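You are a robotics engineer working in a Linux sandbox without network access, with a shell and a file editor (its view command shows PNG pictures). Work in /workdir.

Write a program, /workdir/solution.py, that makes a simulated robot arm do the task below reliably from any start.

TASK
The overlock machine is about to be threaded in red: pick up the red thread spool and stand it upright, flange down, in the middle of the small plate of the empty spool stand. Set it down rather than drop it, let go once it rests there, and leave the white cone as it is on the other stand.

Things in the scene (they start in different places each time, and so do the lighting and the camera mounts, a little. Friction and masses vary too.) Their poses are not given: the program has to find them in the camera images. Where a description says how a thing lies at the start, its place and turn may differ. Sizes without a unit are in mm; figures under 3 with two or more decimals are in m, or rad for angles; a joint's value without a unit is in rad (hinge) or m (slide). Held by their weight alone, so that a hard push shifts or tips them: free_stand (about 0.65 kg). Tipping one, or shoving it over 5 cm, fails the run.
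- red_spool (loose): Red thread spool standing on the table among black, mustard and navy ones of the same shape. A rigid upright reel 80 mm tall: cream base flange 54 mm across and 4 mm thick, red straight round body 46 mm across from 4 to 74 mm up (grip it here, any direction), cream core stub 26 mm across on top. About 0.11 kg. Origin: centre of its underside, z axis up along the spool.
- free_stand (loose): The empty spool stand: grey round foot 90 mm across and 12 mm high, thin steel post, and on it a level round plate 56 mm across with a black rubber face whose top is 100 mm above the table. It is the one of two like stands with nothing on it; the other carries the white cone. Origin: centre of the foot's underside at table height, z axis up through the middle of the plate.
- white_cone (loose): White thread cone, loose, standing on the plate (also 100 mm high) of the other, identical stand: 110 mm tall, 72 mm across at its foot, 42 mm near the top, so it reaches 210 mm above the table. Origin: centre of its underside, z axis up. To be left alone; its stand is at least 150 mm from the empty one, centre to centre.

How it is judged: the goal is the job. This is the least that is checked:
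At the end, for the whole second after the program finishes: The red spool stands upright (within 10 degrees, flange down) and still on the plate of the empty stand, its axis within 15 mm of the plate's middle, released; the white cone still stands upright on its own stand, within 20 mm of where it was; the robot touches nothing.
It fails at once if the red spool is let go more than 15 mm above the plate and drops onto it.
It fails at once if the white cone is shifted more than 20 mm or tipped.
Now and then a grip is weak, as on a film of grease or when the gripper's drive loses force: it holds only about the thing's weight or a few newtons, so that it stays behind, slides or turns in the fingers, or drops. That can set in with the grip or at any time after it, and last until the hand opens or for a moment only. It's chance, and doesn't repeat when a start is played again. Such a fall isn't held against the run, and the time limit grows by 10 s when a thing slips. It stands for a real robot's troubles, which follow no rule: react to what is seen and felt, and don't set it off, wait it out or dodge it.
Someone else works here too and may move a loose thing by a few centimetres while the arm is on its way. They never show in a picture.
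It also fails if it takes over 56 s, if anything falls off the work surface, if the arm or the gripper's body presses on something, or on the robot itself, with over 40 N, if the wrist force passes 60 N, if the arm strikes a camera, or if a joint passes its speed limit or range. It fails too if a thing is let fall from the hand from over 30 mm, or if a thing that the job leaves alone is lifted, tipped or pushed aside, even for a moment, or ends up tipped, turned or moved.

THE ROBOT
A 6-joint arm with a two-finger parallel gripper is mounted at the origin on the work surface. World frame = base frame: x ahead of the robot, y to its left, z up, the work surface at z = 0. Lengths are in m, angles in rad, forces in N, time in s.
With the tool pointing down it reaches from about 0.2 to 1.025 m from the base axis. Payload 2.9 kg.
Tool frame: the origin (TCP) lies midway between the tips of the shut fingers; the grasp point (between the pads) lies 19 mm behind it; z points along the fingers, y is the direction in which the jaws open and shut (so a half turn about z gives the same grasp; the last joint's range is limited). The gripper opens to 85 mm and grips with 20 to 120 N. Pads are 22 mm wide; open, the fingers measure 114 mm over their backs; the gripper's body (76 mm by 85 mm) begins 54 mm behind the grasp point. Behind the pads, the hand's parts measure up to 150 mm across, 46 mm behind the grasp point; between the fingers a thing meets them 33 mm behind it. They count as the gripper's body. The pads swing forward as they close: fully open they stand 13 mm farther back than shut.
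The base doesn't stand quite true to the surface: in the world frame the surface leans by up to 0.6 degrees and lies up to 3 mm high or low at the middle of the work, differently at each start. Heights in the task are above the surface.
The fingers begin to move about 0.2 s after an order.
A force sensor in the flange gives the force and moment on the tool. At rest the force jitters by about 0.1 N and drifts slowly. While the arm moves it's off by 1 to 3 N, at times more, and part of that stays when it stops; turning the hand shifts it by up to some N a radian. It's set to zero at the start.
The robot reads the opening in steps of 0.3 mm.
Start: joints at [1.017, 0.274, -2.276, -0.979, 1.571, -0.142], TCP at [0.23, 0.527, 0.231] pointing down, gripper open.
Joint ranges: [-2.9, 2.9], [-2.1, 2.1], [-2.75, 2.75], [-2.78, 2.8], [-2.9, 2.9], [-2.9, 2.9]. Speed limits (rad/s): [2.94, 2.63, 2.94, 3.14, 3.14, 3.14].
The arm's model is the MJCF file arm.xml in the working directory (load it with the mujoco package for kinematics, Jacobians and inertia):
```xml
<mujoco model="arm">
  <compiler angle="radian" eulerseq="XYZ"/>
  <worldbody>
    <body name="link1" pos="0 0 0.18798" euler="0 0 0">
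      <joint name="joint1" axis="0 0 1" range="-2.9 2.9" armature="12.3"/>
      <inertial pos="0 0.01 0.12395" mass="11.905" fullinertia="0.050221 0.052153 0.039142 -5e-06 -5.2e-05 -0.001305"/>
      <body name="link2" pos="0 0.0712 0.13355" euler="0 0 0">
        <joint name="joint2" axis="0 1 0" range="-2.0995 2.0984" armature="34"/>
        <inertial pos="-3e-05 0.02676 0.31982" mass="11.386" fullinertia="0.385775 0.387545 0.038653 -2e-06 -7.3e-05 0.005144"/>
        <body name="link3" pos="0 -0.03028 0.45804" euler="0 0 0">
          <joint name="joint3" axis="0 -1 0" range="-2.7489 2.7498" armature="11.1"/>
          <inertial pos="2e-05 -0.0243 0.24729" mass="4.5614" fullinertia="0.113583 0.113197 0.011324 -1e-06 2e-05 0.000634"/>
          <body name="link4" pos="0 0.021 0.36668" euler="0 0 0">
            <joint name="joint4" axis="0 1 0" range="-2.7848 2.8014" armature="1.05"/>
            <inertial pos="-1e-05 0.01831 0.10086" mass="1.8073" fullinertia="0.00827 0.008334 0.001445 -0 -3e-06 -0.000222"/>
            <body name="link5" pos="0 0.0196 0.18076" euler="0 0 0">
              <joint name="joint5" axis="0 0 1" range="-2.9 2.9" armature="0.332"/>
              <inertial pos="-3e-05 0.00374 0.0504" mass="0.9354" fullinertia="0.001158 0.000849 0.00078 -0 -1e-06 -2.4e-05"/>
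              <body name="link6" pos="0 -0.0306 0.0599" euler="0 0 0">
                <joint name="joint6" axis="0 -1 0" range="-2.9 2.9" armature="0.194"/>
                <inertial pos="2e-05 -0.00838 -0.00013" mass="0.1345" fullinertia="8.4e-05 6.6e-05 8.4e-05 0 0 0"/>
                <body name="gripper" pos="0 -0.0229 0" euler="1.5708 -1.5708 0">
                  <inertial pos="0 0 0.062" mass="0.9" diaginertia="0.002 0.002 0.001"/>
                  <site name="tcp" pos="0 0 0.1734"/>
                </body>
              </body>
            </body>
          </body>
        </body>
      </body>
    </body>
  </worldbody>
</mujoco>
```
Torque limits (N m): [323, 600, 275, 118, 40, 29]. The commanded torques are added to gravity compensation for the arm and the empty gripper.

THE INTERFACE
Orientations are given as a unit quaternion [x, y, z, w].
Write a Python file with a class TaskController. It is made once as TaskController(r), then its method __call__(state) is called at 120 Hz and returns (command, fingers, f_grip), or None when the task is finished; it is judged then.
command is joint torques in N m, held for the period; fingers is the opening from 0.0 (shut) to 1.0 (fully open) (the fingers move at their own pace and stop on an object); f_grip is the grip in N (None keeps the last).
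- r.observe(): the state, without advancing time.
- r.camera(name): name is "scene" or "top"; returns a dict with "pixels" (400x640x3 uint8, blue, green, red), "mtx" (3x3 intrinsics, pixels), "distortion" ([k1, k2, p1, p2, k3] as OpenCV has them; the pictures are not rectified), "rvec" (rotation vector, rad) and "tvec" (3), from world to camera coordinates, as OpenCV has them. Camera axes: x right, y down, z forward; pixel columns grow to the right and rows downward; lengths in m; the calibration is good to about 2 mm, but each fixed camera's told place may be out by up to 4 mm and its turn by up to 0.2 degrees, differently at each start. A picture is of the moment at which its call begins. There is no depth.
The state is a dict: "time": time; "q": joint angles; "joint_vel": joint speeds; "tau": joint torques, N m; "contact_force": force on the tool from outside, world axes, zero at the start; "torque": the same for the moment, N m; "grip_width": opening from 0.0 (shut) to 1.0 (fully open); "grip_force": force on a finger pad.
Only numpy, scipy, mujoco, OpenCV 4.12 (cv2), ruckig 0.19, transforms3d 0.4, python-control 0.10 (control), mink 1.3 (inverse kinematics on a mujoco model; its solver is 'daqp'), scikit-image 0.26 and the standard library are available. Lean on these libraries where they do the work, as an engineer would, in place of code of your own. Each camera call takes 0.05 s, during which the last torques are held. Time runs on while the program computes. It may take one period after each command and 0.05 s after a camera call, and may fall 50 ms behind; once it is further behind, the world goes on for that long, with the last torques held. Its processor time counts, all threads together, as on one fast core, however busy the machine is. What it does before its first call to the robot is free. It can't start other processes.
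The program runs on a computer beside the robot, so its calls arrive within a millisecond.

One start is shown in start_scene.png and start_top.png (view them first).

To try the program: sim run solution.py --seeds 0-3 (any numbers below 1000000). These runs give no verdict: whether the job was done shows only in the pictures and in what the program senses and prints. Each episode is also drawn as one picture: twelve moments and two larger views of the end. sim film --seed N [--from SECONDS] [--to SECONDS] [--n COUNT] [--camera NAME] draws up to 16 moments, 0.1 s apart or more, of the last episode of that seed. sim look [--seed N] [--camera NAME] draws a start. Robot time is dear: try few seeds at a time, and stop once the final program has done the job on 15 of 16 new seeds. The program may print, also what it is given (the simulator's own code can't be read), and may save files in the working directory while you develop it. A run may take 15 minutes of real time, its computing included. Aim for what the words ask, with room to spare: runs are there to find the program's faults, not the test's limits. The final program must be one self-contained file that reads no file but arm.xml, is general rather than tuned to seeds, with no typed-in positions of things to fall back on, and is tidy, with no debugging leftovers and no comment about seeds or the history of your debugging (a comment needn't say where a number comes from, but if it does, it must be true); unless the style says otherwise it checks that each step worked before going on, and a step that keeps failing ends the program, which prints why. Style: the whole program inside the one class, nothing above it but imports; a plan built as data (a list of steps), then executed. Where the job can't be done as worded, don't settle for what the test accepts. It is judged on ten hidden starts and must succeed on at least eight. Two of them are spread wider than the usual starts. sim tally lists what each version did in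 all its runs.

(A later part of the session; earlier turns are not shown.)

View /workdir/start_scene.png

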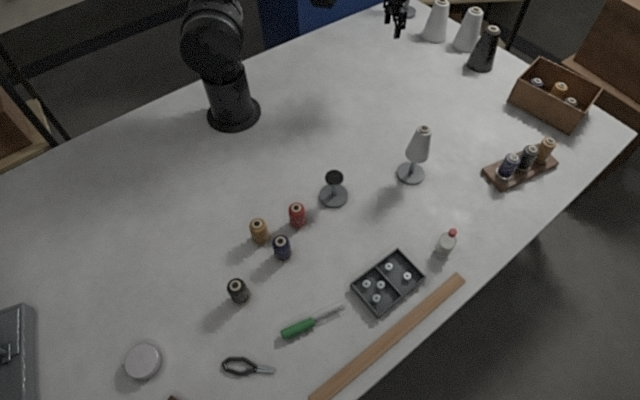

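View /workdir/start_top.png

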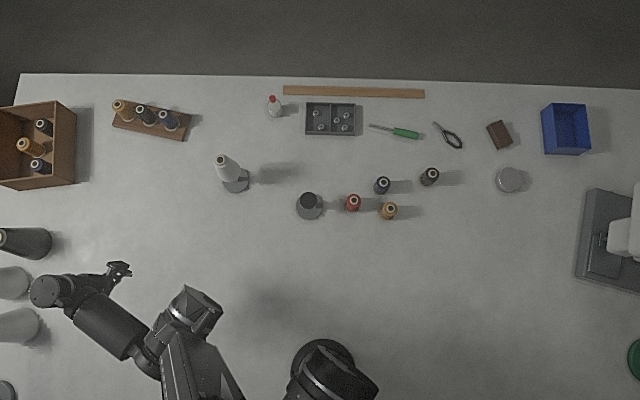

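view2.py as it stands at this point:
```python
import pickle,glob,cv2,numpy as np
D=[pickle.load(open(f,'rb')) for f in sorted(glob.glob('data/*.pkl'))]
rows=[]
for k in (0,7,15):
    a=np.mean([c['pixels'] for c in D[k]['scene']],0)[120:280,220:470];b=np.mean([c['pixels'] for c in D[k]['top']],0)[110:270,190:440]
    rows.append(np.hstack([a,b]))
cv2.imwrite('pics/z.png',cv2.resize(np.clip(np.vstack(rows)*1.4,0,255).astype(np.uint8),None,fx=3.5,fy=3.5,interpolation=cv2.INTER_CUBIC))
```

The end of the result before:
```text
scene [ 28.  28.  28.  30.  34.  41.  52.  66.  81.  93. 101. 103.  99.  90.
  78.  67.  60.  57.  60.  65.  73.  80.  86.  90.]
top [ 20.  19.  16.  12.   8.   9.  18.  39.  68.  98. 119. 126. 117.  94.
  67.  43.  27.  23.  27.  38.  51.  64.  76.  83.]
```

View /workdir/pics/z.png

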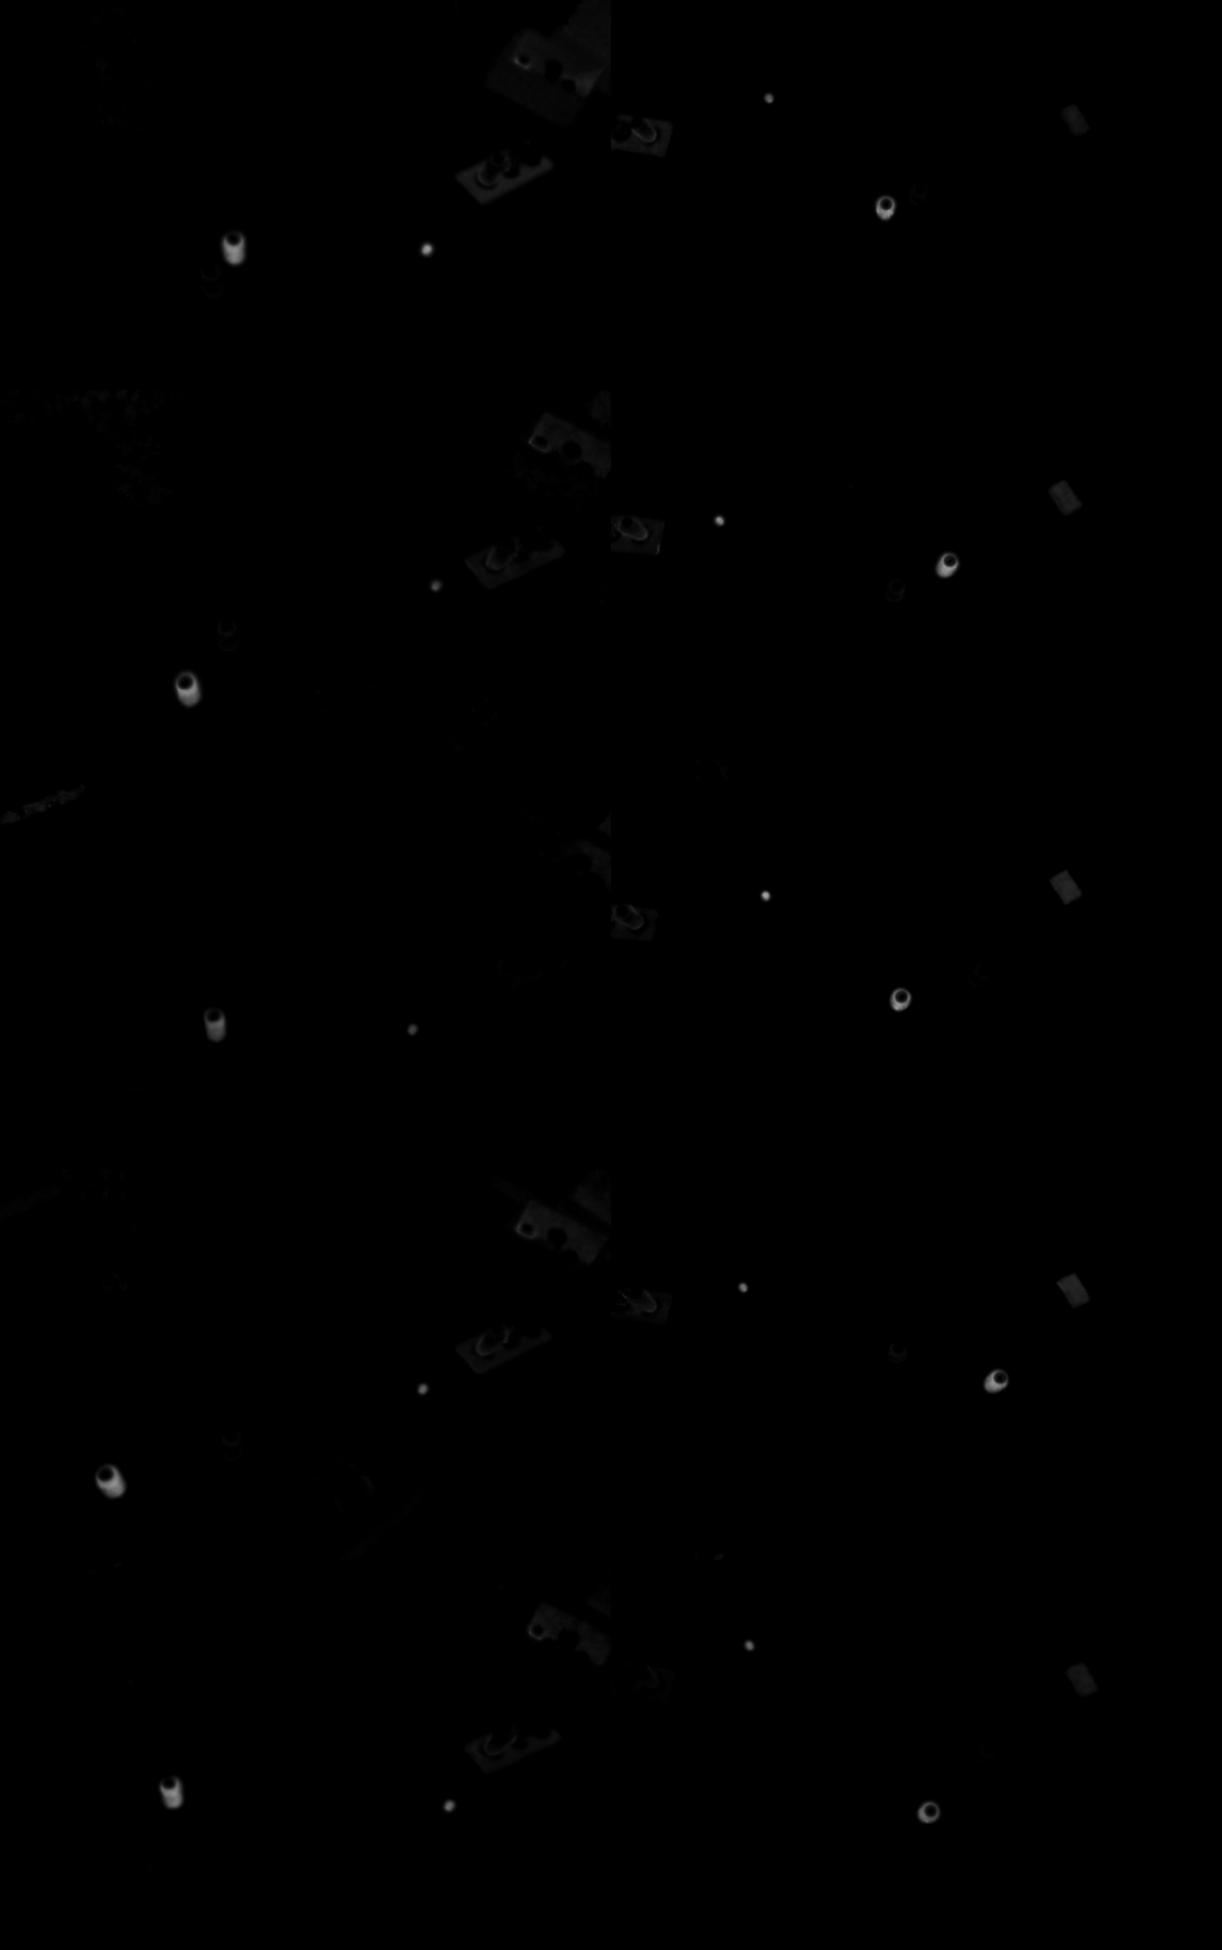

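```bash
cd /workdir; cat > solution.py <<'E'
import cv2
import mink
import mujoco
import numpy as np
import ruckig
from scipy.interpolate import CubicSpline
from scipy.optimize import approx_fprime, least_squares
from scipy.spatial.distance import cdist
from scipy.spatial.transform import Rotation, Slerp
from skimage.feature import peak_local_max


class TaskController:
    """Stands the red thread spool on the plate of the empty spool stand.

    The plan is a list of steps. Each is a generator that yields once per control
    period and raises Fault when its check fails. Poses are 4x4 matrices. The spool's
    frame lies on its axis at gripping height, with z pointing away from the flange.
    """

    class Fault(Exception):
        """A failed check; resume, if given, overrides the plan's step to go back to."""

        def __init__(self, reason, resume=None):
            super().__init__(reason)
            self.resume = resume

    PERIOD = 1 / 120
    MAX_FAULTS = 4                  # per step
    UP = np.array([0.0, 0.0, 1.0])

    # Sizes. The spool's parts are (radius, bottom, top).
    FLANGE, BODY, STUB = (0.027, 0.0, 0.004), (0.023, 0.004, 0.074), (0.013, 0.074, 0.080)
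    PLATE_Z = 0.100
    STROKE = 0.085
    PAD_DEPTH = 0.019               # grasp point behind the TCP

    # Circles that mark each thing: (height, radii); a radius is negative if brighter inside.
    SPOOL_MARKS = [(0.080, (0.0077, -0.0135))]
    PLATE_MARKS = [(PLATE_Z, (0.028,))]
    FOOT_MARKS = [(0.010, (0.045,))]
    STAND_MARKS = 2 * PLATE_MARKS + FOOT_MARKS
    CONE_MARKS = [(0.210, (0.0085,))] + FOOT_MARKS
    SEARCH_AREA = np.array([[0.16, -0.66], [0.92, 0.66]])
    CELL = 0.002                    # pixel size of the plan views
    TRUST = {"scene": 0.4, "top": 0.6}

    GRIP_Z = 0.055                  # above the spool's underside
    GRIP_FORCE = 40.0
    HOVER = 0.065                   # the open hand waits this far above its grasp
    CARRY_GAP = 0.045               # between the carried spool and the plate's level
    TRAVEL_Z = 0.27                 # TCP height that clears everything
    AIM_TOLERANCE = 0.004
    DONE_TOLERANCE = 0.008

    BANDWIDTH = np.array([25.0, 25.0, 25.0, 30.0, 30.0, 30.0])
    JOINT_SPEED = 1.6

    def __init__(self, r):
        cv2.setNumThreads(1)
        self.robot = r
        self.model = mujoco.MjModel.from_xml_path("arm.xml")
        self.data = mujoco.MjData(self.model)
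        self.ik_state = mink.Configuration(self.model)
        self.ik_task = mink.FrameTask("tcp", "site", 1.0, 0.3, lm_damping=0.05)
        self.ik_limits = [mink.ConfigurationLimit(self.model, min_distance_from_limits=0.08)]

        self.state = self.home = self.reference = None
        self.integral = np.zeros(6)
        self.fingers = 1.0
        self.camera_shift = {}      # per camera: what makes the two agree
        self.spool = self.stand = self.cone = None
        self.others = []            # the other spools
        self.grasp = None           # hand pose that grips the spool
        self.held = None            # the spool in the hand's frame, while gripped
        self.stand_foot = None

        # (name, action, step to go back to if it fails)
        self.plan = [
            ("survey", self.survey, "survey"),
            ("approach", self.approach, "survey"),
            ("reach", self.reach, "approach"),
            ("grip", self.grip, "approach"),
            ("lift", self.lift, "approach"),
            ("carry", self.carry, "carry"),
            ("aim", self.aim, "carry"),
            ("set down", self.set_down, "aim"),
            ("release", self.release, "release"),
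            ("verify", self.verify, "survey"),
        ]
        self.routine = self.execute()

    def __call__(self, state):
        self.state = state
        if self.home is None:
            self.home = np.array(state["q"])
            self.hold(self.home)
        try:
            next(self.routine)
        except StopIteration:
            return None
        return self.servo(self.robot.observe()), self.fingers, self.GRIP_FORCE

    def execute(self):
        """Runs the plan. A step may return the name of the step to go on with."""
        names = [name for name, _, _ in self.plan]
        faults = dict.fromkeys(names, 0)
        index = 0
        while index < len(self.plan):
            name, action, fallback = self.plan[index]
            try:
                following = yield from action()
            except self.Fault as fault:
                faults[name] += 1
                self.say(f"{name} failed: {fault}")
                if faults[name] >= self.MAX_FAULTS:
                    self.say(f"giving up, '{name}' keeps failing: {fault}")
                    return
                following = fault.resume or fallback
                if following == "survey" and self.held is not None:
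                    following = "carry"
            index = names.index(following) if following else index + 1

    def say(self, text):
        print(f"[{self.state['time']:5.1f} s] {text}")

    # ------------------------------------------------------------------ steps

    def survey(self):
        """Finds everything with both cameras, with the arm out of their way."""
        if np.abs(self.reference[0] - self.home).max() > 0.01:
            yield from self.open_hand()
            yield from self.rise_to(self.TRAVEL_Z)
            parked = self.shifted(self.forward(self.home), 0.04 * self.UP)
            yield from self.travel(self.inverse(parked, self.home))
        views = yield from self.look("scene", "top")
        if not self.camera_shift:
            self.align_cameras(views)
            yield
        self.spool = self.find_spool(views)
        yield
        tops = self.find_marks(views, self.SPOOL_MARKS, 0.55, count=8)
        self.others = [xy for xy in tops if np.linalg.norm(xy - self.spool[:2, 3]) > 0.03]
        yield
        if self.stand is not None and self.on_plate():
            self.track_stand(views, self.FOOT_MARKS)
            return "verify" if self.offset() < self.DONE_TOLERANCE else None
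        stands = self.find_marks(views, self.STAND_MARKS, 0.42)
        if not stands:
            raise self.Fault("no empty stand in sight")
        self.stand = stands[0]
        yield
        cones = [xy for xy in self.find_marks(views, self.CONE_MARKS, 0.33, count=3)
                 if np.linalg.norm(xy - self.stand) > 0.08]
        if not cones:
            raise self.Fault("no white cone in sight")
        self.cone = cones[0]
        self.say(f"spool at {self.spool[:3, 3].round(3)}, leaning {self.lean(self.spool):.0f} deg; "
                 f"stand at {self.stand.round(3)}; cone at {self.cone.round(3)}")

    def approach(self):
        """Brings the open hand over the spool, following it if it has been moved."""
        for _ in range(4):
            self.grasp, q = yield from self.choose_grasp()
            yield from self.travel(q)
            planned = self.spool
            views = yield from self.look("scene")
            self.spool = self.track_spool(views)
            self.track_others(views)
            shift = self.spool[:3, 3] - planned[:3, 3]
            self.grasp = self.spool @ np.linalg.inv(planned) @ self.grasp
            q = self.inverse(self.grasp, q)
            if np.linalg.norm(shift) < 0.005 and q is not None and self.clearance(q) > 0.002:
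                return
            self.say(f"things have moved (the spool by {1e3 * np.linalg.norm(shift):.0f} mm)")
        raise self.Fault("the spool does not stay put")

    def reach(self):
        """Lowers the open fingers around the spool."""
        yield from self.move(self.shifted(self.grasp, self.HOVER * self.UP))
        if (yield from self.move(self.grasp, speed=0.04, touch=6.0)):
            yield from self.back_off()
            raise self.Fault("the hand met something on the way down")
        views = yield from self.look("scene")
        seen, match = self.fit_spool(views, self.spool, [8, 8, 0, 0, 0], level=True)
        error = np.abs(self.grasp[:3, :3].T @ (seen[:3, 3] - self.spool[:3, 3]))
        if match < 0.5 or error[0] > 0.006 or error[1] > 0.010:
            yield from self.back_off()
            raise self.Fault("the spool is not between the fingers")

    def grip(self):
        """Shuts the fingers and notes how the spool sits in them."""
        self.fingers = 0.0
        yield from self.wait_for_fingers()
        width, force = self.opening(), self.state["grip_force"]
        if abs(width - 2 * self.BODY[0]) > 0.005 or force < 0.5 * self.GRIP_FORCE:
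            yield from self.back_off()
            raise self.Fault(f"poor grip: {1e3 * width:.0f} mm, {force:.0f} N")
        views = yield from self.look("scene")
        seen, _ = self.fit_spool(views, self.spool, [4, 4, 0, 0, 0], level=True)
        self.held = np.linalg.inv(self.hand()) @ seen

    def lift(self):
        """Lifts in two stages; a spool that slides in the fingers is put back."""
        gripped = self.held
        top = self.PLATE_Z + self.CARRY_GAP + self.GRIP_Z - self.spool[2, 3]
        for height in (0.015, max(top, self.CARRY_GAP)):
            yield from self.move(self.shifted(self.grasp, height * self.UP), speed=0.25)
            views = yield from self.look("scene")
            self.track_held(views)
            slide = np.linalg.norm(self.held[:3, 3] - gripped[:3, 3])
            if slide > 0.007 or self.state["grip_force"] < 0.5 * self.GRIP_FORCE:
                yield from self.lower(self.grasp, slide)
                yield from self.back_off()
                raise self.Fault(f"weak grip, the spool slid {1e3 * slide:.0f} mm")

    def carry(self):
        """Takes the spool, upright, to just above the plate."""
        q = yield from self.choose_placing()
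        yield from self.travel(q)

    def aim(self):
        """Looks at the stand and the held spool again and lines them up."""
        for _ in range(4):
            views = yield from self.look("scene")
            self.track_held(views)
            before = self.stand
            if not self.track_stand(views, self.STAND_MARKS):
                yield from self.search_for_stand()
            moved = np.linalg.norm(self.stand - before)
            if moved < 0.010 and self.lean(self.hand() @ self.held) < 6:
                feet = self.find_marks(views, self.FOOT_MARKS, 0.3, near=self.stand, span=0.012)
                self.stand_foot = feet[0] - self.stand if feet else np.zeros(2)
                return
            self.say(f"lining up again (the stand has moved {1e3 * moved:.0f} mm)")
            yield from self.carry()
        raise self.Fault("the spool and the plate do not line up")

    def set_down(self):
        """Lowers the spool until the plate bears it, and checks that it is in the middle."""
        spool = self.hand() @ self.held
        target = np.append(self.stand, self.PLATE_Z + self.GRIP_Z)
        goal = self.shifted(self.hand(), target - spool[:3, 3])
        gap = self.hand()[2, 3] - goal[2, 3]
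        yield from self.move(self.shifted(goal, gap * self.UP))
        slide = max(0.0, self.held[2, 3] + self.PAD_DEPTH)
        borne = yield from self.lower(self.shifted(goal, -slide * self.UP), slide)
        views = yield from self.look("scene")
        resting = self.hand() @ self.held
        resting[2, 3] = target[2]
        self.spool, match = self.fit_settled(views, resting, [6, 6, 0])
        self.track_stand(views, self.FOOT_MARKS)
        height = self.hand()[2, 3] - goal[2, 3]
        if not borne:
            problem = "no plate felt under the spool"
        elif match < 0.5 or self.lean(self.spool) > 6:
            problem = "the spool is not upright on the plate"
        elif self.offset() > self.AIM_TOLERANCE:
            problem = f"the spool is {1e3 * self.offset():.0f} mm off the middle"
        else:
            self.say(f"resting {1e3 * self.offset():.1f} mm off the middle, "
                     f"{1e3 * height:+.1f} mm from the expected height")
            return
        if borne and match >= 0.5:
            self.held = np.linalg.inv(self.hand()) @ self.spool
        yield from self.move(self.shifted(self.hand(), self.CARRY_GAP * self.UP))
        raise self.Fault(problem)

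    def release(self):
        """Lets go and draws the hand clear."""
        yield from self.open_hand()
        away = self.shifted(self.hand(), -0.05 * self.hand()[:3, 2])
        yield from self.move(away, speed=0.15)
        yield from self.rise_to(self.TRAVEL_Z)

    def verify(self):
        """Checks that the spool stands in the middle of the plate."""
        views = yield from self.look("scene")
        expected = self.pose(np.append(self.stand, self.PLATE_Z + self.GRIP_Z), self.UP)
        self.spool, match = self.fit_settled(views, expected, [10, 10, 0])
        self.track_stand(views, self.FOOT_MARKS)
        if match < 0.6 or self.lean(self.spool) > 6 or self.offset() > self.DONE_TOLERANCE:
            raise self.Fault("the spool does not stand in the middle of the plate")
        self.say(f"done: the spool stands {1e3 * self.offset():.1f} mm from the plate's middle")

    # ------------------------------------------------------------------ parts of steps

    def open_hand(self):
        self.held = None
        self.fingers = 1.0
        if self.opening() < self.STROKE - 0.004:
            yield from self.wait_for_fingers()
        if self.opening() < self.STROKE - 0.010:
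            raise self.Fault("the fingers do not open")

    def wait_for_fingers(self):
        """Waits out the fingers' delay, then until they have stopped."""
        yield from self.wait(0.4)
        for _ in range(15):
            before = self.opening()
            yield from self.wait(0.12)
            if abs(self.opening() - before) < 0.0005:
                return

    def back_off(self):
        yield from self.open_hand()
        yield from self.rise_to(self.grasp[2, 3] + self.HOVER)

    def rise_to(self, z):
        hand = self.hand()
        if hand[2, 3] < z:
            yield from self.move(self.shifted(hand, (z - hand[2, 3]) * self.UP))

    def lower(self, goal, slide):
        """Descends, ever more slowly, until the held spool is borne; returns whether it is.

        goal is the hand's pose at contact had the spool not slid down by slide.
        """
        for above, speed in ((slide + 0.045, 0.25), (slide + 0.010, 0.035), (-0.018, 0.012)):
            stop = self.shifted(goal, above * self.UP)
            unloaded = self.state["contact_force"][2]
            while self.hand()[2, 3] > stop[2, 3] + 0.002:
                if not (yield from self.move(stop, speed=speed, touch=5.0)):
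                    break
                yield from self.wait(0.08)
                load = self.state["contact_force"][2] - unloaded
                if load > 2.5:
                    return True
        return False

    def search_for_stand(self):
        """Draws the hand back towards the base and looks for the stand with nothing in the way."""
        hand = self.hand()
        inward = -np.append(hand[:2, 3], 0.0) / np.linalg.norm(hand[:2, 3])
        q = self.inverse(self.shifted(hand, 0.10 * (inward + self.UP)), self.reference[0])
        yield from self.travel(q)
        views = yield from self.look("scene")
        if not self.track_stand(views, self.STAND_MARKS):
            raise self.Fault("the empty stand is not in sight")
        yield from self.carry()

    def opening(self):
        return self.state["grip_width"] * self.STROKE

    def offset(self):
        return np.linalg.norm(self.spool[:2, 3] - self.stand)

    def on_plate(self):
        return self.spool[2, 3] > self.PLATE_Z + 0.04 and self.offset() < 0.08

    # ------------------------------------------------------------------ perception

    def look(self, *names):
        """Takes pictures with the arm at rest."""
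        views = []
        for name in names:
            yield from self.wait(0.1)
            shot = self.robot.camera(name)
            blue, green, red = cv2.split(shot["pixels"].astype(np.float32))
            redness = (red - green - np.maximum(green - blue, 0)) / (red + green + blue + 30)
            rotation = cv2.Rodrigues(np.asarray(shot["rvec"], float))[0]
            eye = -rotation.T @ np.ravel(shot["tvec"]) + self.camera_shift.get(name, 0.0)
            views.append(dict(name=name, blue=blue, red=cv2.GaussianBlur(redness, (0, 0), 0.6),
                              rotation=rotation, eye=eye, mtx=np.asarray(shot["mtx"], float),
                              distortion=np.asarray(shot["distortion"], float)))
            if name == "scene":
                self.eye = eye
        yield
        return views

    def plan_view(self, view, channel, z, area):
        """The picture as it falls on the level plane at height z; rows are x, columns y."""
        rows, columns = np.round((area[1] - area[0]) / self.CELL).astype(int) + 1
        to_rays = view["rotation"] @ np.column_stack(
            [[0, self.CELL, 0], [self.CELL, 0, 0], np.append(area[0], z) - view["eye"]])
        maps = cv2.initUndistortRectifyMap(view["mtx"], view["distortion"], np.linalg.inv(to_rays),
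                                           np.eye(3), (columns, rows), cv2.CV_32FC1)
        return cv2.remap(view[channel], *maps, cv2.INTER_CUBIC, borderMode=cv2.BORDER_REPLICATE)

    def circle_score(self, view, marks, area):
        """For each place in the area, how well the picture's edges follow the marks (up to 1)."""
        scores = {}
        for z, radii in set(marks):
            image = np.log(np.maximum(self.plan_view(view, "blue", z, area), 0) + 20)
            slope = np.array(np.gradient(cv2.GaussianBlur(image, (0, 0), 0.8), self.CELL))
            slope /= np.hypot(*slope) + 12
            reach = int(np.abs(radii).max() / self.CELL) + 3
            grid = np.mgrid[-reach:reach + 1, -reach:reach + 1] * self.CELL
            distance = np.hypot(*grid) + 1e-9
            rings = [np.exp(-0.5 * ((distance - abs(r)) / 0.0012) ** 2) for r in radii]
            weight = np.mean([np.sign(r) * ring / ring.sum() for r, ring in zip(radii, rings)], 0)
            scores[z, radii] = sum(cv2.filter2D(s, -1, weight * g / distance)
                                   for s, g in zip(slope, grid))
        return np.mean([scores[mark] for mark in marks], 0)

    def find_marks(self, views, marks, threshold, count=1, near=None, span=0.08, slack=2):
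        """Places, best first, at which all views show the marks to within slack cells."""
        margin = span + 0.055
        area = self.SEARCH_AREA if near is None else np.array([near - margin, near + margin])
        scores = [self.circle_score(view, marks, area) for view in views]
        disc = cv2.getStructuringElement(cv2.MORPH_ELLIPSE, (2 * slack + 1, 2 * slack + 1))
        agreed = cv2.GaussianBlur(np.min([cv2.dilate(s, disc) for s in scores], 0), (0, 0), 1.0)
        peaks = peak_local_max(agreed, min_distance=15, threshold_abs=threshold, num_peaks=count,
                               exclude_border=25)
        weights = [self.TRUST[view["name"]] for view in views]
        return [area[0] + self.CELL * np.average([self.summit(s, peak, slack + 1) for s in scores],
                                                 axis=0, weights=weights) for peak in peaks]

    @staticmethod
    def summit(score, cell, reach):
        """The score's maximum within reach of a cell, to a fraction of a cell."""
        corner = cell - reach
        patch = score[corner[0]:cell[0] + reach + 1, corner[1]:cell[1] + reach + 1]
        i, j = corner + np.unravel_index(patch.argmax(), patch.shape)
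        lines = np.array([score[i - 1:i + 2, j], score[i, j - 1:j + 2]])
        curvature = np.maximum(2 * lines[:, 1] - lines[:, 0] - lines[:, 2], 1e-6)
        return [i, j] + np.clip(0.5 * (lines[:, 2] - lines[:, 0]) / curvature, -0.5, 0.5)

    def align_cameras(self, views):
        """Shifts the cameras so that each alone sees the spools where both together do."""
        tops = self.find_marks(views, self.SPOOL_MARKS, 0.5, count=4, slack=6)
        if len(tops) < 2:
            raise self.Fault("the spools are not in sight")
        shifts = {}
        for view in views:
            errors = [xy - seen for xy in tops
                      for seen in self.find_marks([view], self.SPOOL_MARKS, 0.4, near=xy, span=0.02)]
            if not errors:
                raise self.Fault("the cameras do not agree")
            shifts[view["name"]] = np.append(np.median(errors, 0), 0.0)
        self.camera_shift = shifts
        for view in views:
            view["eye"] = view["eye"] + shifts[view["name"]]

    def red_blob(self, views, z, area):
        """The middle and the strength of the largest red patch that all views put at height z."""
        maps = [cv2.GaussianBlur(np.maximum(self.plan_view(view, "red", z, area) - 0.05, 0), (0, 0), 8)
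                for view in views]
        agreed = np.sqrt(maps[0] * maps[-1])
        cell = np.unravel_index(agreed.argmax(), agreed.shape)
        return np.append(area[0] + self.CELL * np.array(cell), z), agreed.max()

    def find_spool(self, views):
        """The red spool's pose: standing on the table or the plate, or fallen over."""
        middle, _ = max((self.red_blob(views, z, self.SEARCH_AREA) for z in (0.03, self.PLATE_Z + 0.035)),
                        key=lambda blob: blob[1])
        floor = self.PLATE_Z if middle[2] > self.PLATE_Z else 0.0
        upright = self.pose(np.append(middle[:2], floor + self.GRIP_Z), self.UP)
        best = self.fit_spool(views, upright, [20, 20, 0, 0, 0])
        if best[1] < 0.85:
            headings = np.radians(np.arange(0, 360, 45))
            axes = [self.UP] + [np.array([np.cos(a), np.sin(a), 0.0]) for a in headings]
            starts = [self.pose(middle + 0.016 * axis, axis) for axis in axes]
            other = max((self.fit_spool(views, start, [15, 15, 15, 25, 25]) for start in starts),
                        key=lambda fit: fit[1])
            if other[1] > best[1] + 0.04:
                best = other
        if best[1] < 0.6:
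            raise self.Fault("no red spool in sight")
        return best[0]

    def track_spool(self, views):
        """The spool's pose if it is still near where it was, at the same height."""
        freedom = [10, 10, 0, 0, 0 if self.lean(self.spool) < 45 else 10]
        best = self.fit_spool(views, self.spool, freedom, level=True)
        if best[1] < 0.8:
            middle = self.spool[:3, 3] - 0.016 * self.spool[:3, 2]
            area = np.array([middle[:2] - 0.10, middle[:2] + 0.10])
            start = self.shifted(self.spool, self.red_blob(views, middle[2], area)[0] - middle)
            best = max(best, self.fit_spool(views, start, freedom, level=True), key=lambda fit: fit[1])
        if best[1] < 0.65:
            raise self.Fault("the spool is not where it was")
        return best[0]

    def track_others(self, views):
        """Adds spools that have turned up near the red one."""
        here = self.spool[:2, 3]
        for xy in self.find_marks(views, self.SPOOL_MARKS, 0.6, count=4, near=here, span=0.15):
            if np.linalg.norm(xy - here) > 0.04:
                self.others = [old for old in self.others if np.linalg.norm(old - xy) > 0.045] + [xy]

    def track_stand(self, views, marks):
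        """Updates the stand's place; returns whether it was seen.

        The foot alone is a coarser mark than the plate, so it only tells of a clear move.
        """
        found = [xy for xy in self.find_marks(views, marks, 0.4, count=2, near=self.stand)
                 if np.linalg.norm(xy - self.cone) > 0.06]
        if not found:
            return False
        if marks is not self.FOOT_MARKS:
            self.stand = found[0]
        elif np.linalg.norm(found[0] - self.stand) > 0.006:
            self.stand = found[0]
        return True

    def track_held(self, views):
        """Updates how the spool sits in the hand, where it may have slid or turned."""
        hand = self.hand()
        fits = [self.fit_settled(views, self.shifted(hand @ self.held, -slide * self.UP), [2, 2, 15])
                for slide in (0.0, 0.02)]
        seen, match = fits[0] if fits[0][1] > fits[1][1] - 0.02 else fits[1]
        if match > 0.5:
            self.held = np.linalg.inv(hand) @ seen

    def fit_settled(self, views, start, spread):
        """Fits the spool's place, and its lean as well if that clearly fits better."""
        plain = self.fit_spool(views, start, spread + [0, 0], level=True)
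        turned = self.fit_spool(views, plain[0], spread + [10, 10], level=True)
        return turned if turned[1] > plain[1] + 0.04 else plain

    def fit_spool(self, views, start, spread, level=False):
        """Fits the spool's red outline to the views; returns its pose and the match (up to 1).

        spread tells how far it is expected to be from start: along world x, y, z (mm),
        then tipping and swinging its axis (degrees). Zero holds a coordinate fixed.
        """
        spread = np.array(spread, float)
        free = spread > 0
        windows = [self.window(view, start) for view in views]
        axis = start[:3, 2]
        tip = np.cross(self.UP, axis) if abs(axis[2]) < 0.9 else start[:3, 0]
        tip = tip / np.linalg.norm(tip)

        def moved(x):
            step = np.zeros(5)
            step[free] = x
            turn = Rotation.from_rotvec(np.radians(step[3] * tip + step[4] * np.cross(axis, tip)))
            pose = self.shifted(start, 1e-3 * step[:3])
            pose[:3, :3] = turn.as_matrix() @ start[:3, :3]
            return pose

        def misfit(x):
            pose, parts = moved(x), []
            for view, (corner, seen, hidden) in zip(views, windows):
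                error = self.render(view, pose, corner, len(seen)) - seen
                parts.append(np.where(hidden & (error > 0), 0.0, error).ravel())
            return np.concatenate(parts + [x / spread[free]])

        result = least_squares(misfit, np.zeros(free.sum()), lambda x: approx_fprime(x, misfit, 0.8),
                               x_scale=spread[free], max_nfev=12, ftol=0.003)
        pose = moved(result.x)
        drawn = sum(np.sum(self.render(view, pose, corner, len(seen))[~hidden] ** 2)
                    for view, (corner, seen, hidden) in zip(views, windows))
        red = sum(np.sum(seen ** 2) for _, seen, _ in windows)
        return pose, 1 - np.sum(result.fun[:-free.sum()] ** 2) / max(drawn, red, 10.0)

    def window(self, view, pose, half=28):
        """Around a pose: the window's corner, its redness (0 to 1) and where the view is blocked."""
        middle = pose[:3, 3] - 0.016 * pose[:3, 2]
        corner = np.round(self.project(view, middle[None])[0]) - half
        size = 2 * half + 1
        red = cv2.getRectSubPix(view["red"], (size, size), tuple(corner + half))
        smooth = cv2.blur(red, (3, 3))
        peak = max(smooth.max(), 0.10)
        full = np.maximum(cv2.dilate(smooth, np.ones((5, 5))), 0.55 * peak)
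        seen = np.clip((red / full - 0.15) / 0.7, 0, 1)

        pixels = np.mgrid[:size, :size][::-1].reshape(2, -1).T + corner
        rays = cv2.undistortPoints(pixels[:, None], view["mtx"], view["distortion"])[:, 0]
        rays = np.column_stack([rays, np.ones(len(rays))]) @ view["rotation"]
        rays /= np.linalg.norm(rays, axis=1, keepdims=True)
        balls = np.vstack([self.hand_balls(self.hand(), self.opening()), self.obstacles()])
        centres = balls[:, :3] - view["eye"]
        ranges = np.linalg.norm(centres, axis=1)
        before = (ranges < np.linalg.norm(middle - view["eye"]) + 0.005) & (balls[:, 2] > pose[2, 3] - 0.03)
        misses = ranges[before] ** 2 - (rays @ centres[before].T) ** 2
        hidden = (misses < (balls[before, 3] + 0.003) ** 2).any(1).reshape(size, size)
        return corner, seen, hidden

    def render(self, view, pose, corner, size, zoom=4):
        """The red part of the spool as the camera would see it in a window."""
        angles = np.linspace(0, 2 * np.pi, 20, endpoint=False)
        circle = np.outer(np.cos(angles), pose[:3, 0]) + np.outer(np.sin(angles), pose[:3, 1])
        from_above = (view["eye"] - pose[:3, 3]) @ pose[:3, 2] > 0
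        canvas = np.zeros((size * zoom, size * zoom), np.uint8)
        for (radius, *ends), colour in ((self.BODY, 255), (self.STUB if from_above else self.FLANGE, 0)):
            rims = np.vstack([pose[:3, 3] + radius * circle + (z - self.GRIP_Z) * pose[:3, 2] for z in ends])
            outline = (self.project(view, rims) - corner + 0.5) * zoom - 0.5
            cv2.fillConvexPoly(canvas, cv2.convexHull(np.int32(np.round(16 * outline))), colour, shift=4)
        image = cv2.resize(canvas, (size, size), interpolation=cv2.INTER_AREA) / np.float32(255)
        return cv2.GaussianBlur(image, (0, 0), 0.9)

    @staticmethod
    def project(view, points):
        local = (points - view["eye"]) @ view["rotation"].T
        return cv2.projectPoints(local, np.zeros(3), np.zeros(3), view["mtx"], view["distortion"])[0][:, 0]

    # ------------------------------------------------------------------ planning

    def choose_grasp(self):
        """The grasp with the most room, as nearly along the spool's axis as room allows.

        Returns it and the joint angles for hovering above it.
        """
        options = []
        for slant in np.radians([0, 25, 45, 60, 75, 90]):
            for spin in np.radians(np.arange(0, 360, 15)):
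                for roll in (0, np.pi) if slant else (0,):
                    grasp = self.pose(self.spool[:3, 3], self.spool[:3, 2])
                    grasp[:3, :3] = grasp[:3, :3] @ Rotation.from_euler(
                        "ZYZ", [spin, np.pi - slant, roll]).as_matrix()
                    if grasp[2, 2] > -0.64 or abs(grasp[2, 1]) > 0.13:
                        continue
                    grasp = self.shifted(grasp, (self.PAD_DEPTH - 0.006 * np.sin(slant)) * grasp[:3, 2])
                    rating = self.rate(grasp, self.HOVER, self.STROKE)
                    if rating:
                        merit, room, q = rating
                        options.append((merit - 0.005 * slant, room, grasp, q))
                    yield
            if any(room > 0.012 for _, room, _, _ in options):
                break
        if not options:
            raise self.Fault("no room to grip the spool")
        return max(options, key=lambda option: option[0])[2:]

    def choose_placing(self):
        """Joint angles that hold the spool upright above the plate with the most room."""
        options = []
        upright = self.pose(np.append(self.stand, self.PLATE_Z + self.GRIP_Z), self.UP)
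        for spin in np.radians(np.arange(0, 360, 15)):
            upright[:3, :3] = Rotation.from_rotvec(spin * self.UP).as_matrix()
            rating = self.rate(upright @ np.linalg.inv(self.held), self.CARRY_GAP, self.STROKE)
            if rating:
                options.append(rating)
            yield
        if not options:
            raise self.Fault("no room to set the spool down")
        return max(options, key=lambda option: option[0])[2]

    def rate(self, hand, hover, opening):
        """(merit, room, joint angles when hovering above) of a hand pose, or None if it won't do.

        Room counts most, then the scene camera's view between the fingers, then a short way.
        """
        obstacles = self.obstacles()
        if self.gap(self.hand_balls(hand, opening), obstacles) < 0.003:
            return None
        seed = self.home.copy()
        seed[0] += np.arctan2(hand[1, 3], hand[0, 3]) - np.arctan2(*self.forward(self.home)[1::-1, 3])
        turn = self.forward(seed)[:3, :3].T @ hand[:3, :3]
        seed[5] = (seed[5] + np.arctan2(turn[1, 0] - turn[0, 1], turn[0, 0] + turn[1, 1]) + np.pi) % (2 * np.pi) - np.pi
        low = self.inverse(hand, seed) if abs(seed[5]) < 2.7 else None
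        high = None if low is None else self.inverse(self.shifted(hand, hover * self.UP), low)
        if high is None or not 0.4 < high[4] < 2.7 or abs(high[5]) > 2.6:
            return None
        room = min(self.clearance(low), self.clearance(high))
        if room < 0.003:
            return None
        sight = hand[:3, :3].T @ (self.eye - hand[:3, 3])
        view = min(abs(sight[0]) / np.linalg.norm(sight), 0.7)
        return min(room, 0.025) + 0.02 * view - 0.001 * np.abs(high - self.reference[0]).max(), room, high

    def obstacles(self):
        """Balls (x, y, z, radius) that stand for the things to keep clear of."""
        balls = [(*xy, z, 0.027) for xy in self.others for z in (0.02, 0.04, 0.06)]
        around = [np.array([np.cos(a), np.sin(a)]) for a in np.radians(np.arange(0, 360, 45))]
        for xy in (self.stand, self.cone):
            if xy is not None:
                balls += [(*(xy + 0.034 * d), 0.002, 0.013) for d in around]
                balls += [(*(xy + 0.020 * d), 0.094, 0.010) for d in around]
                balls += [(*xy, z, 0.010) for z in (0.03, 0.05, 0.07)]
        if self.cone is not None:
            balls += [(*self.cone, z, r) for z, r in ((0.115, 0.040), (0.15, 0.035), (0.19, 0.029))]
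        return np.array(balls).reshape(-1, 4)

    @staticmethod
    def hand_balls(hand, opening):
        """Balls that stand for the gripper."""
        half = opening / 2
        finger = [(half + 0.005, -0.018, 0.012), (half + 0.005, -0.033, 0.012), (half + 0.010, -0.048, 0.015),
                  (half + 0.015, -0.066, 0.021), (0.045, -0.088, 0.022), (0.018, -0.072, 0.020)]
        balls = np.array([(0, side * y, z, r) for y, z, r in finger for side in (1, -1)]
                         + [(0, 0, z, 0.046) for z in (-0.105, -0.135, -0.165, -0.2)])
        balls[:, :3] = balls[:, :3] @ hand[:3, :3].T + hand[:3, 3]
        return balls

    def clearance(self, q):
        """Least distance from the robot and its load to the things, and from the arm to the table."""
        hand = self.forward(q)
        elbow, wrist, head = (self.data.body(name).xpos for name in ("link3", "link4", "link6"))
        arm = np.vstack([np.linspace([*elbow, 0.07], [*wrist, 0.085], 5),
                         np.linspace([*wrist, 0.06], [*head, 0.055], 6)])
        balls = np.vstack([arm, self.hand_balls(hand, self.STROKE)])
        return min(self.gap(balls, self.obstacles()), np.min(arm[:, 2] - arm[:, 3]) - 0.03)

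    @staticmethod
    def gap(balls, others):
        return np.min(cdist(balls[:, :3], others[:, :3]) - balls[:, 3:] - others[:, 3])

    def travel(self, goal):
        """Goes to the joint angles by the first way with room: straight, round the cone, or above all."""
        if goal is None:
            raise self.Fault("out of reach")
        for swerve in (0.0, 0.05, 0.10, 0.15, 0.20):
            path = yield from self.sweep(self.reference[0], goal, swerve)
            if path is not None and self.has_room(path):
                yield from self.follow(path, 0.45)
                return
        end = self.forward(goal)
        height = self.TRAVEL_Z + (0.0 if self.held is None else 0.04)
        yield from self.rise_to(height)
        above = self.inverse(self.shifted(end, max(height - end[2, 3], 0.0) * self.UP), goal)
        path = None if above is None else (yield from self.sweep(self.reference[0], above, 0.0))
        if path is None:
            raise self.Fault("no way there")
        yield from self.follow(path, 0.45)
        yield from self.move(end)

    def has_room(self, path):
        """Whether a path keeps well clear, or no less clear than its ends, with no load above the cone."""
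        fine = CubicSpline(np.linspace(0, 1, len(path)), path)(np.linspace(0, 1, 3 * len(path)))
        room = np.array([self.clearance(q) for q in fine])
        if room.min() < min(0.035, room[0] - 0.002, room[-1] - 0.002):
            return False
        if self.held is None:
            return True
        apart = np.array([np.linalg.norm((self.forward(q) @ self.held)[:2, 3] - self.cone) for q in fine])
        return apart.min() > min(0.12, apart[0] - 0.005, apart[-1] - 0.005)

    def sweep(self, start, goal, swerve):
        """Joint angles along a way that swerves towards the base, the hand turning as its joints allow."""
        first, last = self.forward(start)[:3, 3], self.forward(goal)[:3, 3]
        count = 4 + int(max(np.linalg.norm(last - first) / 0.06, np.abs(goal - start).max() / 0.3))
        path = [start]
        for u in np.linspace(0, 1, count)[1:-1]:
            seed = start + u * (goal - start)
            pose = self.forward(seed)
            radius = np.interp(u, [0, 1], [np.hypot(*first[:2]), np.hypot(*last[:2])]) - swerve * np.sin(np.pi * u)
            pose[:2, 3] *= radius / np.hypot(*pose[:2, 3])
            pose[2, 3] = np.interp(u, [0, 1], [first[2], last[2]])
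            path.append(self.inverse(pose, seed))
            if path[-1] is None or radius < 0.28:
                return None
            yield
        return np.array(path + [goal])

    # ------------------------------------------------------------------ motion

    def move(self, goal, speed=0.3, touch=None):
        """Moves the hand in a straight line; returns whether a touch stopped it."""
        start = self.forward(self.reference[0])
        turn = Slerp([0, 1], Rotation.from_matrix([start[:3, :3], goal[:3, :3]]))
        line = goal[:3, 3] - start[:3, 3]
        path = [self.reference[0]]
        for u in np.linspace(0, 1, 3 + int(np.linalg.norm(line) / 0.04))[1:]:
            pose = self.shifted(start, u * line)
            pose[:3, :3] = turn(u).as_matrix()
            path.append(self.inverse(pose, path[-1]))
            if path[-1] is None:
                raise self.Fault("out of reach")
            yield
        return (yield from self.follow(np.array(path), speed, touch))

    def follow(self, path, speed, touch=None):
        """Runs along joint angles; returns whether an upward force of touch stopped it.

        Stops with a Fault on a collision or if the spool is lost.
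        """
        steps = np.linalg.norm(np.diff([self.forward(q)[:3, 3] for q in path], axis=0), axis=1)
        steps = np.maximum(steps, np.abs(np.diff(path, axis=0)).max(1) * speed / self.JOINT_SPEED)
        if steps.sum() < 3e-4:
            return False
        along = np.append(0.0, np.cumsum(np.maximum(steps, 1e-6)))
        curve = CubicSpline(along, path)
        limits, timing = ruckig.InputParameter(1), ruckig.Trajectory(1)
        limits.current_position, limits.target_position = [0.0], [along[-1]]
        limits.max_velocity, limits.max_acceleration, limits.max_jerk = [speed], [1.0], [6.0]
        ruckig.Ruckig(1).calculate(limits, timing)
        yield
        begun, unloaded = self.state["time"], self.state["contact_force"]
        fault = None
        while self.state["time"] - begun < timing.duration:
            (s,), (v,), (a,) = timing.at_time(self.state["time"] - begun)
            self.reference = (curve(s), curve(s, 1) * v, curve(s, 1) * a + curve(s, 2) * v * v)
            force = self.state["contact_force"] - unloaded
            if touch and force[2] > touch:
                self.hold(self.state["q"])
                return True
            if np.linalg.norm(force) > 30 and force @ (self.forward(path[-1]) - self.hand())[:3, 3] < 0:
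                self.hold(self.state["q"])
                raise self.Fault("the arm met something")
            if fault is None and self.held is not None and self.opening() < 0.015:
                fault = self.Fault("the spool slipped out of the fingers", resume="survey")
                limits.control_interface = ruckig.ControlInterface.Velocity
                limits.current_position, limits.current_velocity, limits.current_acceleration = [s], [v], [a]
                ruckig.Ruckig(1).calculate(limits, timing)
                begun = self.state["time"]
            yield
        self.hold(curve(timing.at_time(timing.duration)[0][0]))
        if fault:
            self.held = None
            raise fault
        return False

    def wait(self, duration):
        until = self.state["time"] + duration
        while self.state["time"] < until:
            yield

    def hold(self, q):
        self.reference = (np.array(q), np.zeros(6), np.zeros(6))

    def servo(self, state):
        """Computed-torque tracking of the reference, with an integral term against friction."""
        q, velocity, acceleration = self.reference
        spring = self.BANDWIDTH ** 2 * (q - state["q"])
        damper = 1.6 * self.BANDWIDTH * (velocity - state["joint_vel"])
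        self.integral = np.clip(self.integral + 5 * self.PERIOD * spring, -8, 8)
        self.data.qpos[:] = state["q"]
        mujoco.mj_fwdPosition(self.model, self.data)
        torque = np.zeros(6)
        mujoco.mj_mulM(self.model, self.data, torque, acceleration + spring + damper + self.integral)
        return torque

    # ------------------------------------------------------------------ kinematics

    def forward(self, q):
        self.data.qpos[:] = q
        mujoco.mj_kinematics(self.model, self.data)
        site, pose = self.data.site("tcp"), np.eye(4)
        pose[:3, :3], pose[:3, 3] = site.xmat.reshape(3, 3), site.xpos
        return pose

    def inverse(self, pose, seed):
        """Joint angles near seed that put the TCP at pose, or None."""
        self.ik_state.update(np.clip(seed, *(self.model.jnt_range * 0.96).T))
        self.ik_task.set_target(mink.SE3.from_matrix(pose))
        for _ in range(25):
            if np.linalg.norm(self.ik_task.compute_error(self.ik_state)) < 5e-5:
                return self.ik_state.q.copy()
            step = mink.solve_ik(self.ik_state, [self.ik_task], 1.0, "daqp", 1e-8, limits=self.ik_limits)
            self.ik_state.integrate_inplace(step, 1.0)
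        return None

    def hand(self):
        return self.forward(self.state["q"])

    @classmethod
    def pose(cls, position, axis):
        """A pose with z along axis and y level."""
        level = np.cross(cls.UP, axis)
        level = level / np.linalg.norm(level) if np.linalg.norm(level) > 1e-6 else np.array([0.0, 1.0, 0.0])
        pose = np.eye(4)
        pose[:3] = np.column_stack([np.cross(level, axis), level, axis, position])
        return pose

    @staticmethod
    def shifted(pose, shift):
        pose = pose.copy()
        pose[:3, 3] += shift
        return pose

    @staticmethod
    def lean(pose):
        """Angle of the z axis from the vertical, in degrees."""
        return np.degrees(np.arccos(np.clip(pose[2, 2], -1, 1)))
E
sed -i 's/, level=True//; s/, level=False//' solution.py
cat > off.py <<'E'
import pickle,glob,time,numpy as np,cv2
from solution import TaskController as T
np.set_printoptions(precision=3,suppress=True,linewidth=200)
class R:
    def __init__(s,d): s.d=d
    def camera(s,n): return s.d[n][0] if isinstance(s.d[n],list) else s.d[n]
def drive(c,g):
    try:
        while True: next(g); c.state['time']+=1/120
    except StopIteration as e: return e.value
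def make(d):
    c=T(R(d)); c.state=dict(d['st']); c.home=c.state['q'].copy(); c.hold(c.home); return c
def best(c,v,m,**k):
    lo,hi=0,1
    for _ in range(7):
        t=(lo+hi)/2
        if len(c.find_marks(v,m,t,**k))>=k.get('count',1): lo=t
        else: hi=t
    return round(lo,2)
if __name__=='__main__':
  for f in sorted(glob.glob('data/*.pkl')):
    d=pickle.load(open(f,'rb')); c=make(d); t=time.process_time(); drive(c,c.survey()); t1=time.process_time()
    g,q=drive(c,c.choose_grasp()); t2=time.process_time()
    v=drive(c,c.look('scene','top'))
    s=''
    for w in v:
        p,m=c.fit_spool([w],c.spool,[10,10,0,0,0]); ring=c.find_marks([w],c.SPOOL_MARKS,.3,near=c.spool[:2,3],span=.02)[0]
        p2,m2=c.fit_spool([w],p,[10,10,0,10,10])
        s+=' %s m%.2f/%.2f l%.0f d%s st%s'%(w['name'],m,m2,c.lean(p2),np.round(1e3*(p[:2,3]-ring),1),np.round(1e3*(c.find_marks([w],c.STAND_MARKS,.3,near=c.stand)[0]-c.stand),1))
    s+=' foot%s'%np.round(1e3*(c.find_marks(v[:1],c.FOOT_MARKS,.2,near=c.stand,span=.02)[0]-c.find_marks(v[:1],c.STAND_MARKS,.3,near=c.stand)[0]),1)
    print('  ',s,len(c.others),'t %.2f %.2f room %.3f q6 %.1f'%(t1-t,t2-t1,c.clearance(c.inverse(g,q)),q[5]),'stand',best(c,v,c.STAND_MARKS,near=c.stand),'foot',best(c,v[:1],c.FOOT_MARKS,near=c.stand),'cone',best(c,v,c.CONE_MARKS,near=c.cone),best(c,v,c.CONE_MARKS,count=3))
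E
OMP_NUM_THREADS=1 python off.py
```

```text
[  0.2 s] spool at [ 0.555 -0.061  0.055], leaning 0 deg; stand at [0.638 0.329]; cone at [0.505 0.165]
    scene m0.91/0.92 l5 d[-2.   1.1] st[ 1.2 -1.9] top m0.93/0.95 l3 d[0.6 0. ] st[-1.1  1.3] foot[-0.8 -1. ] 3 t 0.42 0.03 room 0.032 q6 0.3 stand 0.69 foot 0.7 cone 0.57 0.27
[  0.2 s] spool at [ 0.478 -0.28   0.055], leaning 0 deg; stand at [0.46 0.07]; cone at [0.577 0.356]
    scene m0.89/0.90 l3 d[-1.2  1.1] st[ 1.1 -0.1] top m0.95/0.97 l3 d[ 0.3 -0.4] st[-0.8 -0.2] foot[ 0.5 -1.5] 3 t 0.38 0.03 room 0.057 q6 -0.4 stand 0.69 foot 0.45 cone 0.38 0.25
[  0.2 s] spool at [ 0.602 -0.219  0.055], leaning 0 deg; stand at [0.5   0.392]; cone at [0.503 0.103]
    scene m0.92/0.93 l3 d[-0.9  1. ] st[-1.8 -0.4] top m0.90/0.93 l5 d[ 1.2 -0.1] st[1.3 0.3] foot[-0.4 -0.3] 3 t 0.37 0.02 room 0.033 q6 0.3 stand 0.77 foot 0.71 cone 0.7 0.23
[  0.2 s] spool at [ 0.619 -0.233  0.055], leaning 0 deg; stand at [0.485 0.029]; cone at [0.574 0.343]
    scene m0.95/0.96 l2 d[-0.7  0.5] st[ 0.3 -0.7] top m0.93/0.95 l3 d[ 1.  -0.1] st[-0.1  0.5] foot[ 1.9 -1.1] 3 t 0.38 0.02 room 0.065 q6 -0.2 stand 0.71 foot 0.51 cone 0.55 0.3
[  0.2 s] spool at [ 0.501 -0.028  0.055], leaning 0 deg; stand at [0.529 0.382]; cone at [0.485 0.098]
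    scene m0.87/0.87 l2 d[-3.1  1.8] st[ 1.2 -2.2] top m0.88/0.92 l4 d[ 0.2 -0.2] st[-0.7  1.5] foot[ 0.4 -0.5] 3 t 0.41 0.03 room 0.029 q6 0.3 stand 0.72 foot 0.65 cone 0.51 0.26
[  0.2 s] spool at [ 0.642 -0.215  0.055], leaning 0 deg; stand at [0.504 0.076]; cone at [0.613 0.354]
    scene m0.97/0.98 l2 d[-1.3  0.5] st[ 0.8 -0.7] top m0.93/0.95 l4 d[ 0.7 -0.3] st[-0.1  0.1] foot[ 0.6 -2.4] 3 t 0.42 0.03 room 0.059 q6 -0.2 stand 0.69 foot 0.48 cone 0.51 0.27
[  0.2 s] spool at [ 0.518 -0.11   0.055], leaning 0 deg; stand at [0.454 0.136]; cone at [0.612 0.298]
    scene m0.87/0.88 l6 d[-2.   1.5] st[ 2.2 -2.8] top m0.91/0.95 l4 d[ 0.4 -0.6] st[-1.2  1.6] foot[-0.  -1.3] 3 t 0.44 0.03 room 0.050 q6 0.2 stand 0.74 foot 0.63 cone 0.55 0.3
[  0.2 s] spool at [ 0.601 -0.198  0.055], leaning 0 deg; stand at [0.615 0.252]; cone at [0.526 0.145]
    scene m0.95/0.96 l3 d[-0.7  0.8] st[ 1.  -0.7] top m0.93/0.95 l3 d[ 0.6 -0. ] st[-0.7  0.4] foot[ 1.1 -3.2] 3 t 0.38 0.02 room 0.038 q6 0.1 stand 0.69 foot 0.53 cone 0.57 0.26
[  0.2 s] spool at [ 0.571 -0.171  0.055], leaning 0 deg; stand at [0.571 0.194]; cone at [0.56  0.357]
    scene m0.96/0.97 l3 d[-1.   0.5] st[ 1.4 -1.3] top m0.94/0.97 l3 d[ 0.7 -0.6] st[-0.9  0.8] foot[ 1.1 -2.1] 2 t 0.38 0.02 room 0.027 q6 -0.4 stand 0.69 foot 0.47 cone 0.45 0.25
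[  0.2 s] spool at [ 0.538 -0.337  0.055], leaning 0 deg; stand at [0.649 0.31 ]; cone at [0.54  0.076]
    scene m0.89/0.90 l4 d[-1.2 -0. ] st[ 1.7 -1.4] top m0.90/0.92 l3 d[ 0.8 -0.8] st[-1.4  1. ] foot[-0.3 -1. ] 3 t 0.37 0.02 room 0.065 q6 -0.7 stand 0.7 foot 0.59 cone 0.52 0.28
[  0.2 s] spool at [ 0.409 -0.161  0.055], leaning 0 deg; stand at [0.613 0.32 ]; cone at [0.44  0.169]
    scene m0.89/0.89 l3 d[-1.6  0.6] st[ 2.  -3.8] top m0.90/0.94 l4 d[ 0.4 -0.2] st[-1.2  2.5] foot[ 0.3 -1.6] 3 t 0.38 0.12 room 0.024 q6 1.0 stand 0.64 foot 0.52 cone 0.51 0.23
[  0.2 s] spool at [ 0.472 -0.2    0.055], leaning 0 deg; stand at [0.457 0.204]; cone at [0.529 0.332]
    scene m0.94/0.94 l2 d[-1.3  0.2] st[ 2.4 -3. ] top m0.88/0.92 l4 d[ 0.3 -0.7] st[-2.2  1.6] foot[ 1.  -1.1] 3 t 0.38 0.02 room 0.034 q6 -0.6 stand 0.66 foot 0.65 cone 0.61 0.27
[  0.2 s] spool at [ 0.435 -0.161  0.055], leaning 0 deg; stand at [0.457 0.381]; cone at [0.493 0.134]
    scene m0.91/0.91 l3 d[-2.7  1.4] st[ 1.8 -2.2] top m0.96/0.97 l2 d[ 0.2 -0.5] st[-1.1  1.6] foot[-0.  -0.7] 3 t 0.36 0.02 room 0.036 q6 0.3 stand 0.7 foot 0.66 cone 0.58 0.27
[  0.2 s] spool at [ 0.583 -0.303  0.055], leaning 0 deg; stand at [0.49  0.123]; cone at [0.567 0.329]
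    scene m0.94/0.95 l4 d[-1.1  0.6] st[ 0.6 -0.9] top m0.94/0.95 l2 d[0.2 0. ] st[-0.5  0.6] foot[ 1.  -2.4] 3 t 0.36 0.02 room 0.088 q6 -0.6 stand 0.69 foot 0.51 cone 0.41 0.25
[  0.2 s] spool at [ 0.43  -0.131  0.055], leaning 0 deg; stand at [0.531 0.092]; cone at [0.567 0.273]
    scene m0.93/0.93 l1 d[-1.5  1.3] st[ 1.  -0.4] top m0.95/0.97 l2 d[ 0.6 -0.2] st[-0.4  0.3] foot[ 0.5 -0.3] 3 t 0.40 0.13 room 0.040 q6 1.1 stand 0.71 foot 0.59 cone 0.51 0.28
[  0.2 s] spool at [ 0.394 -0.156  0.055], leaning 0 deg; stand at [0.467 0.269]; cone at [0.542 0.092]
    scene m0.94/0.94 l2 d[-1.4  0.8] st[ 3. -2.] top m0.92/0.94 l3 d[ 0.3 -0.5] st[-2.1  0.8] foot[ 0.1 -1.1] 3 t 0.43 0.13 room 0.023 q6 -0.2 stand 0.68 foot 0.66 cone 0.52 0.28
```

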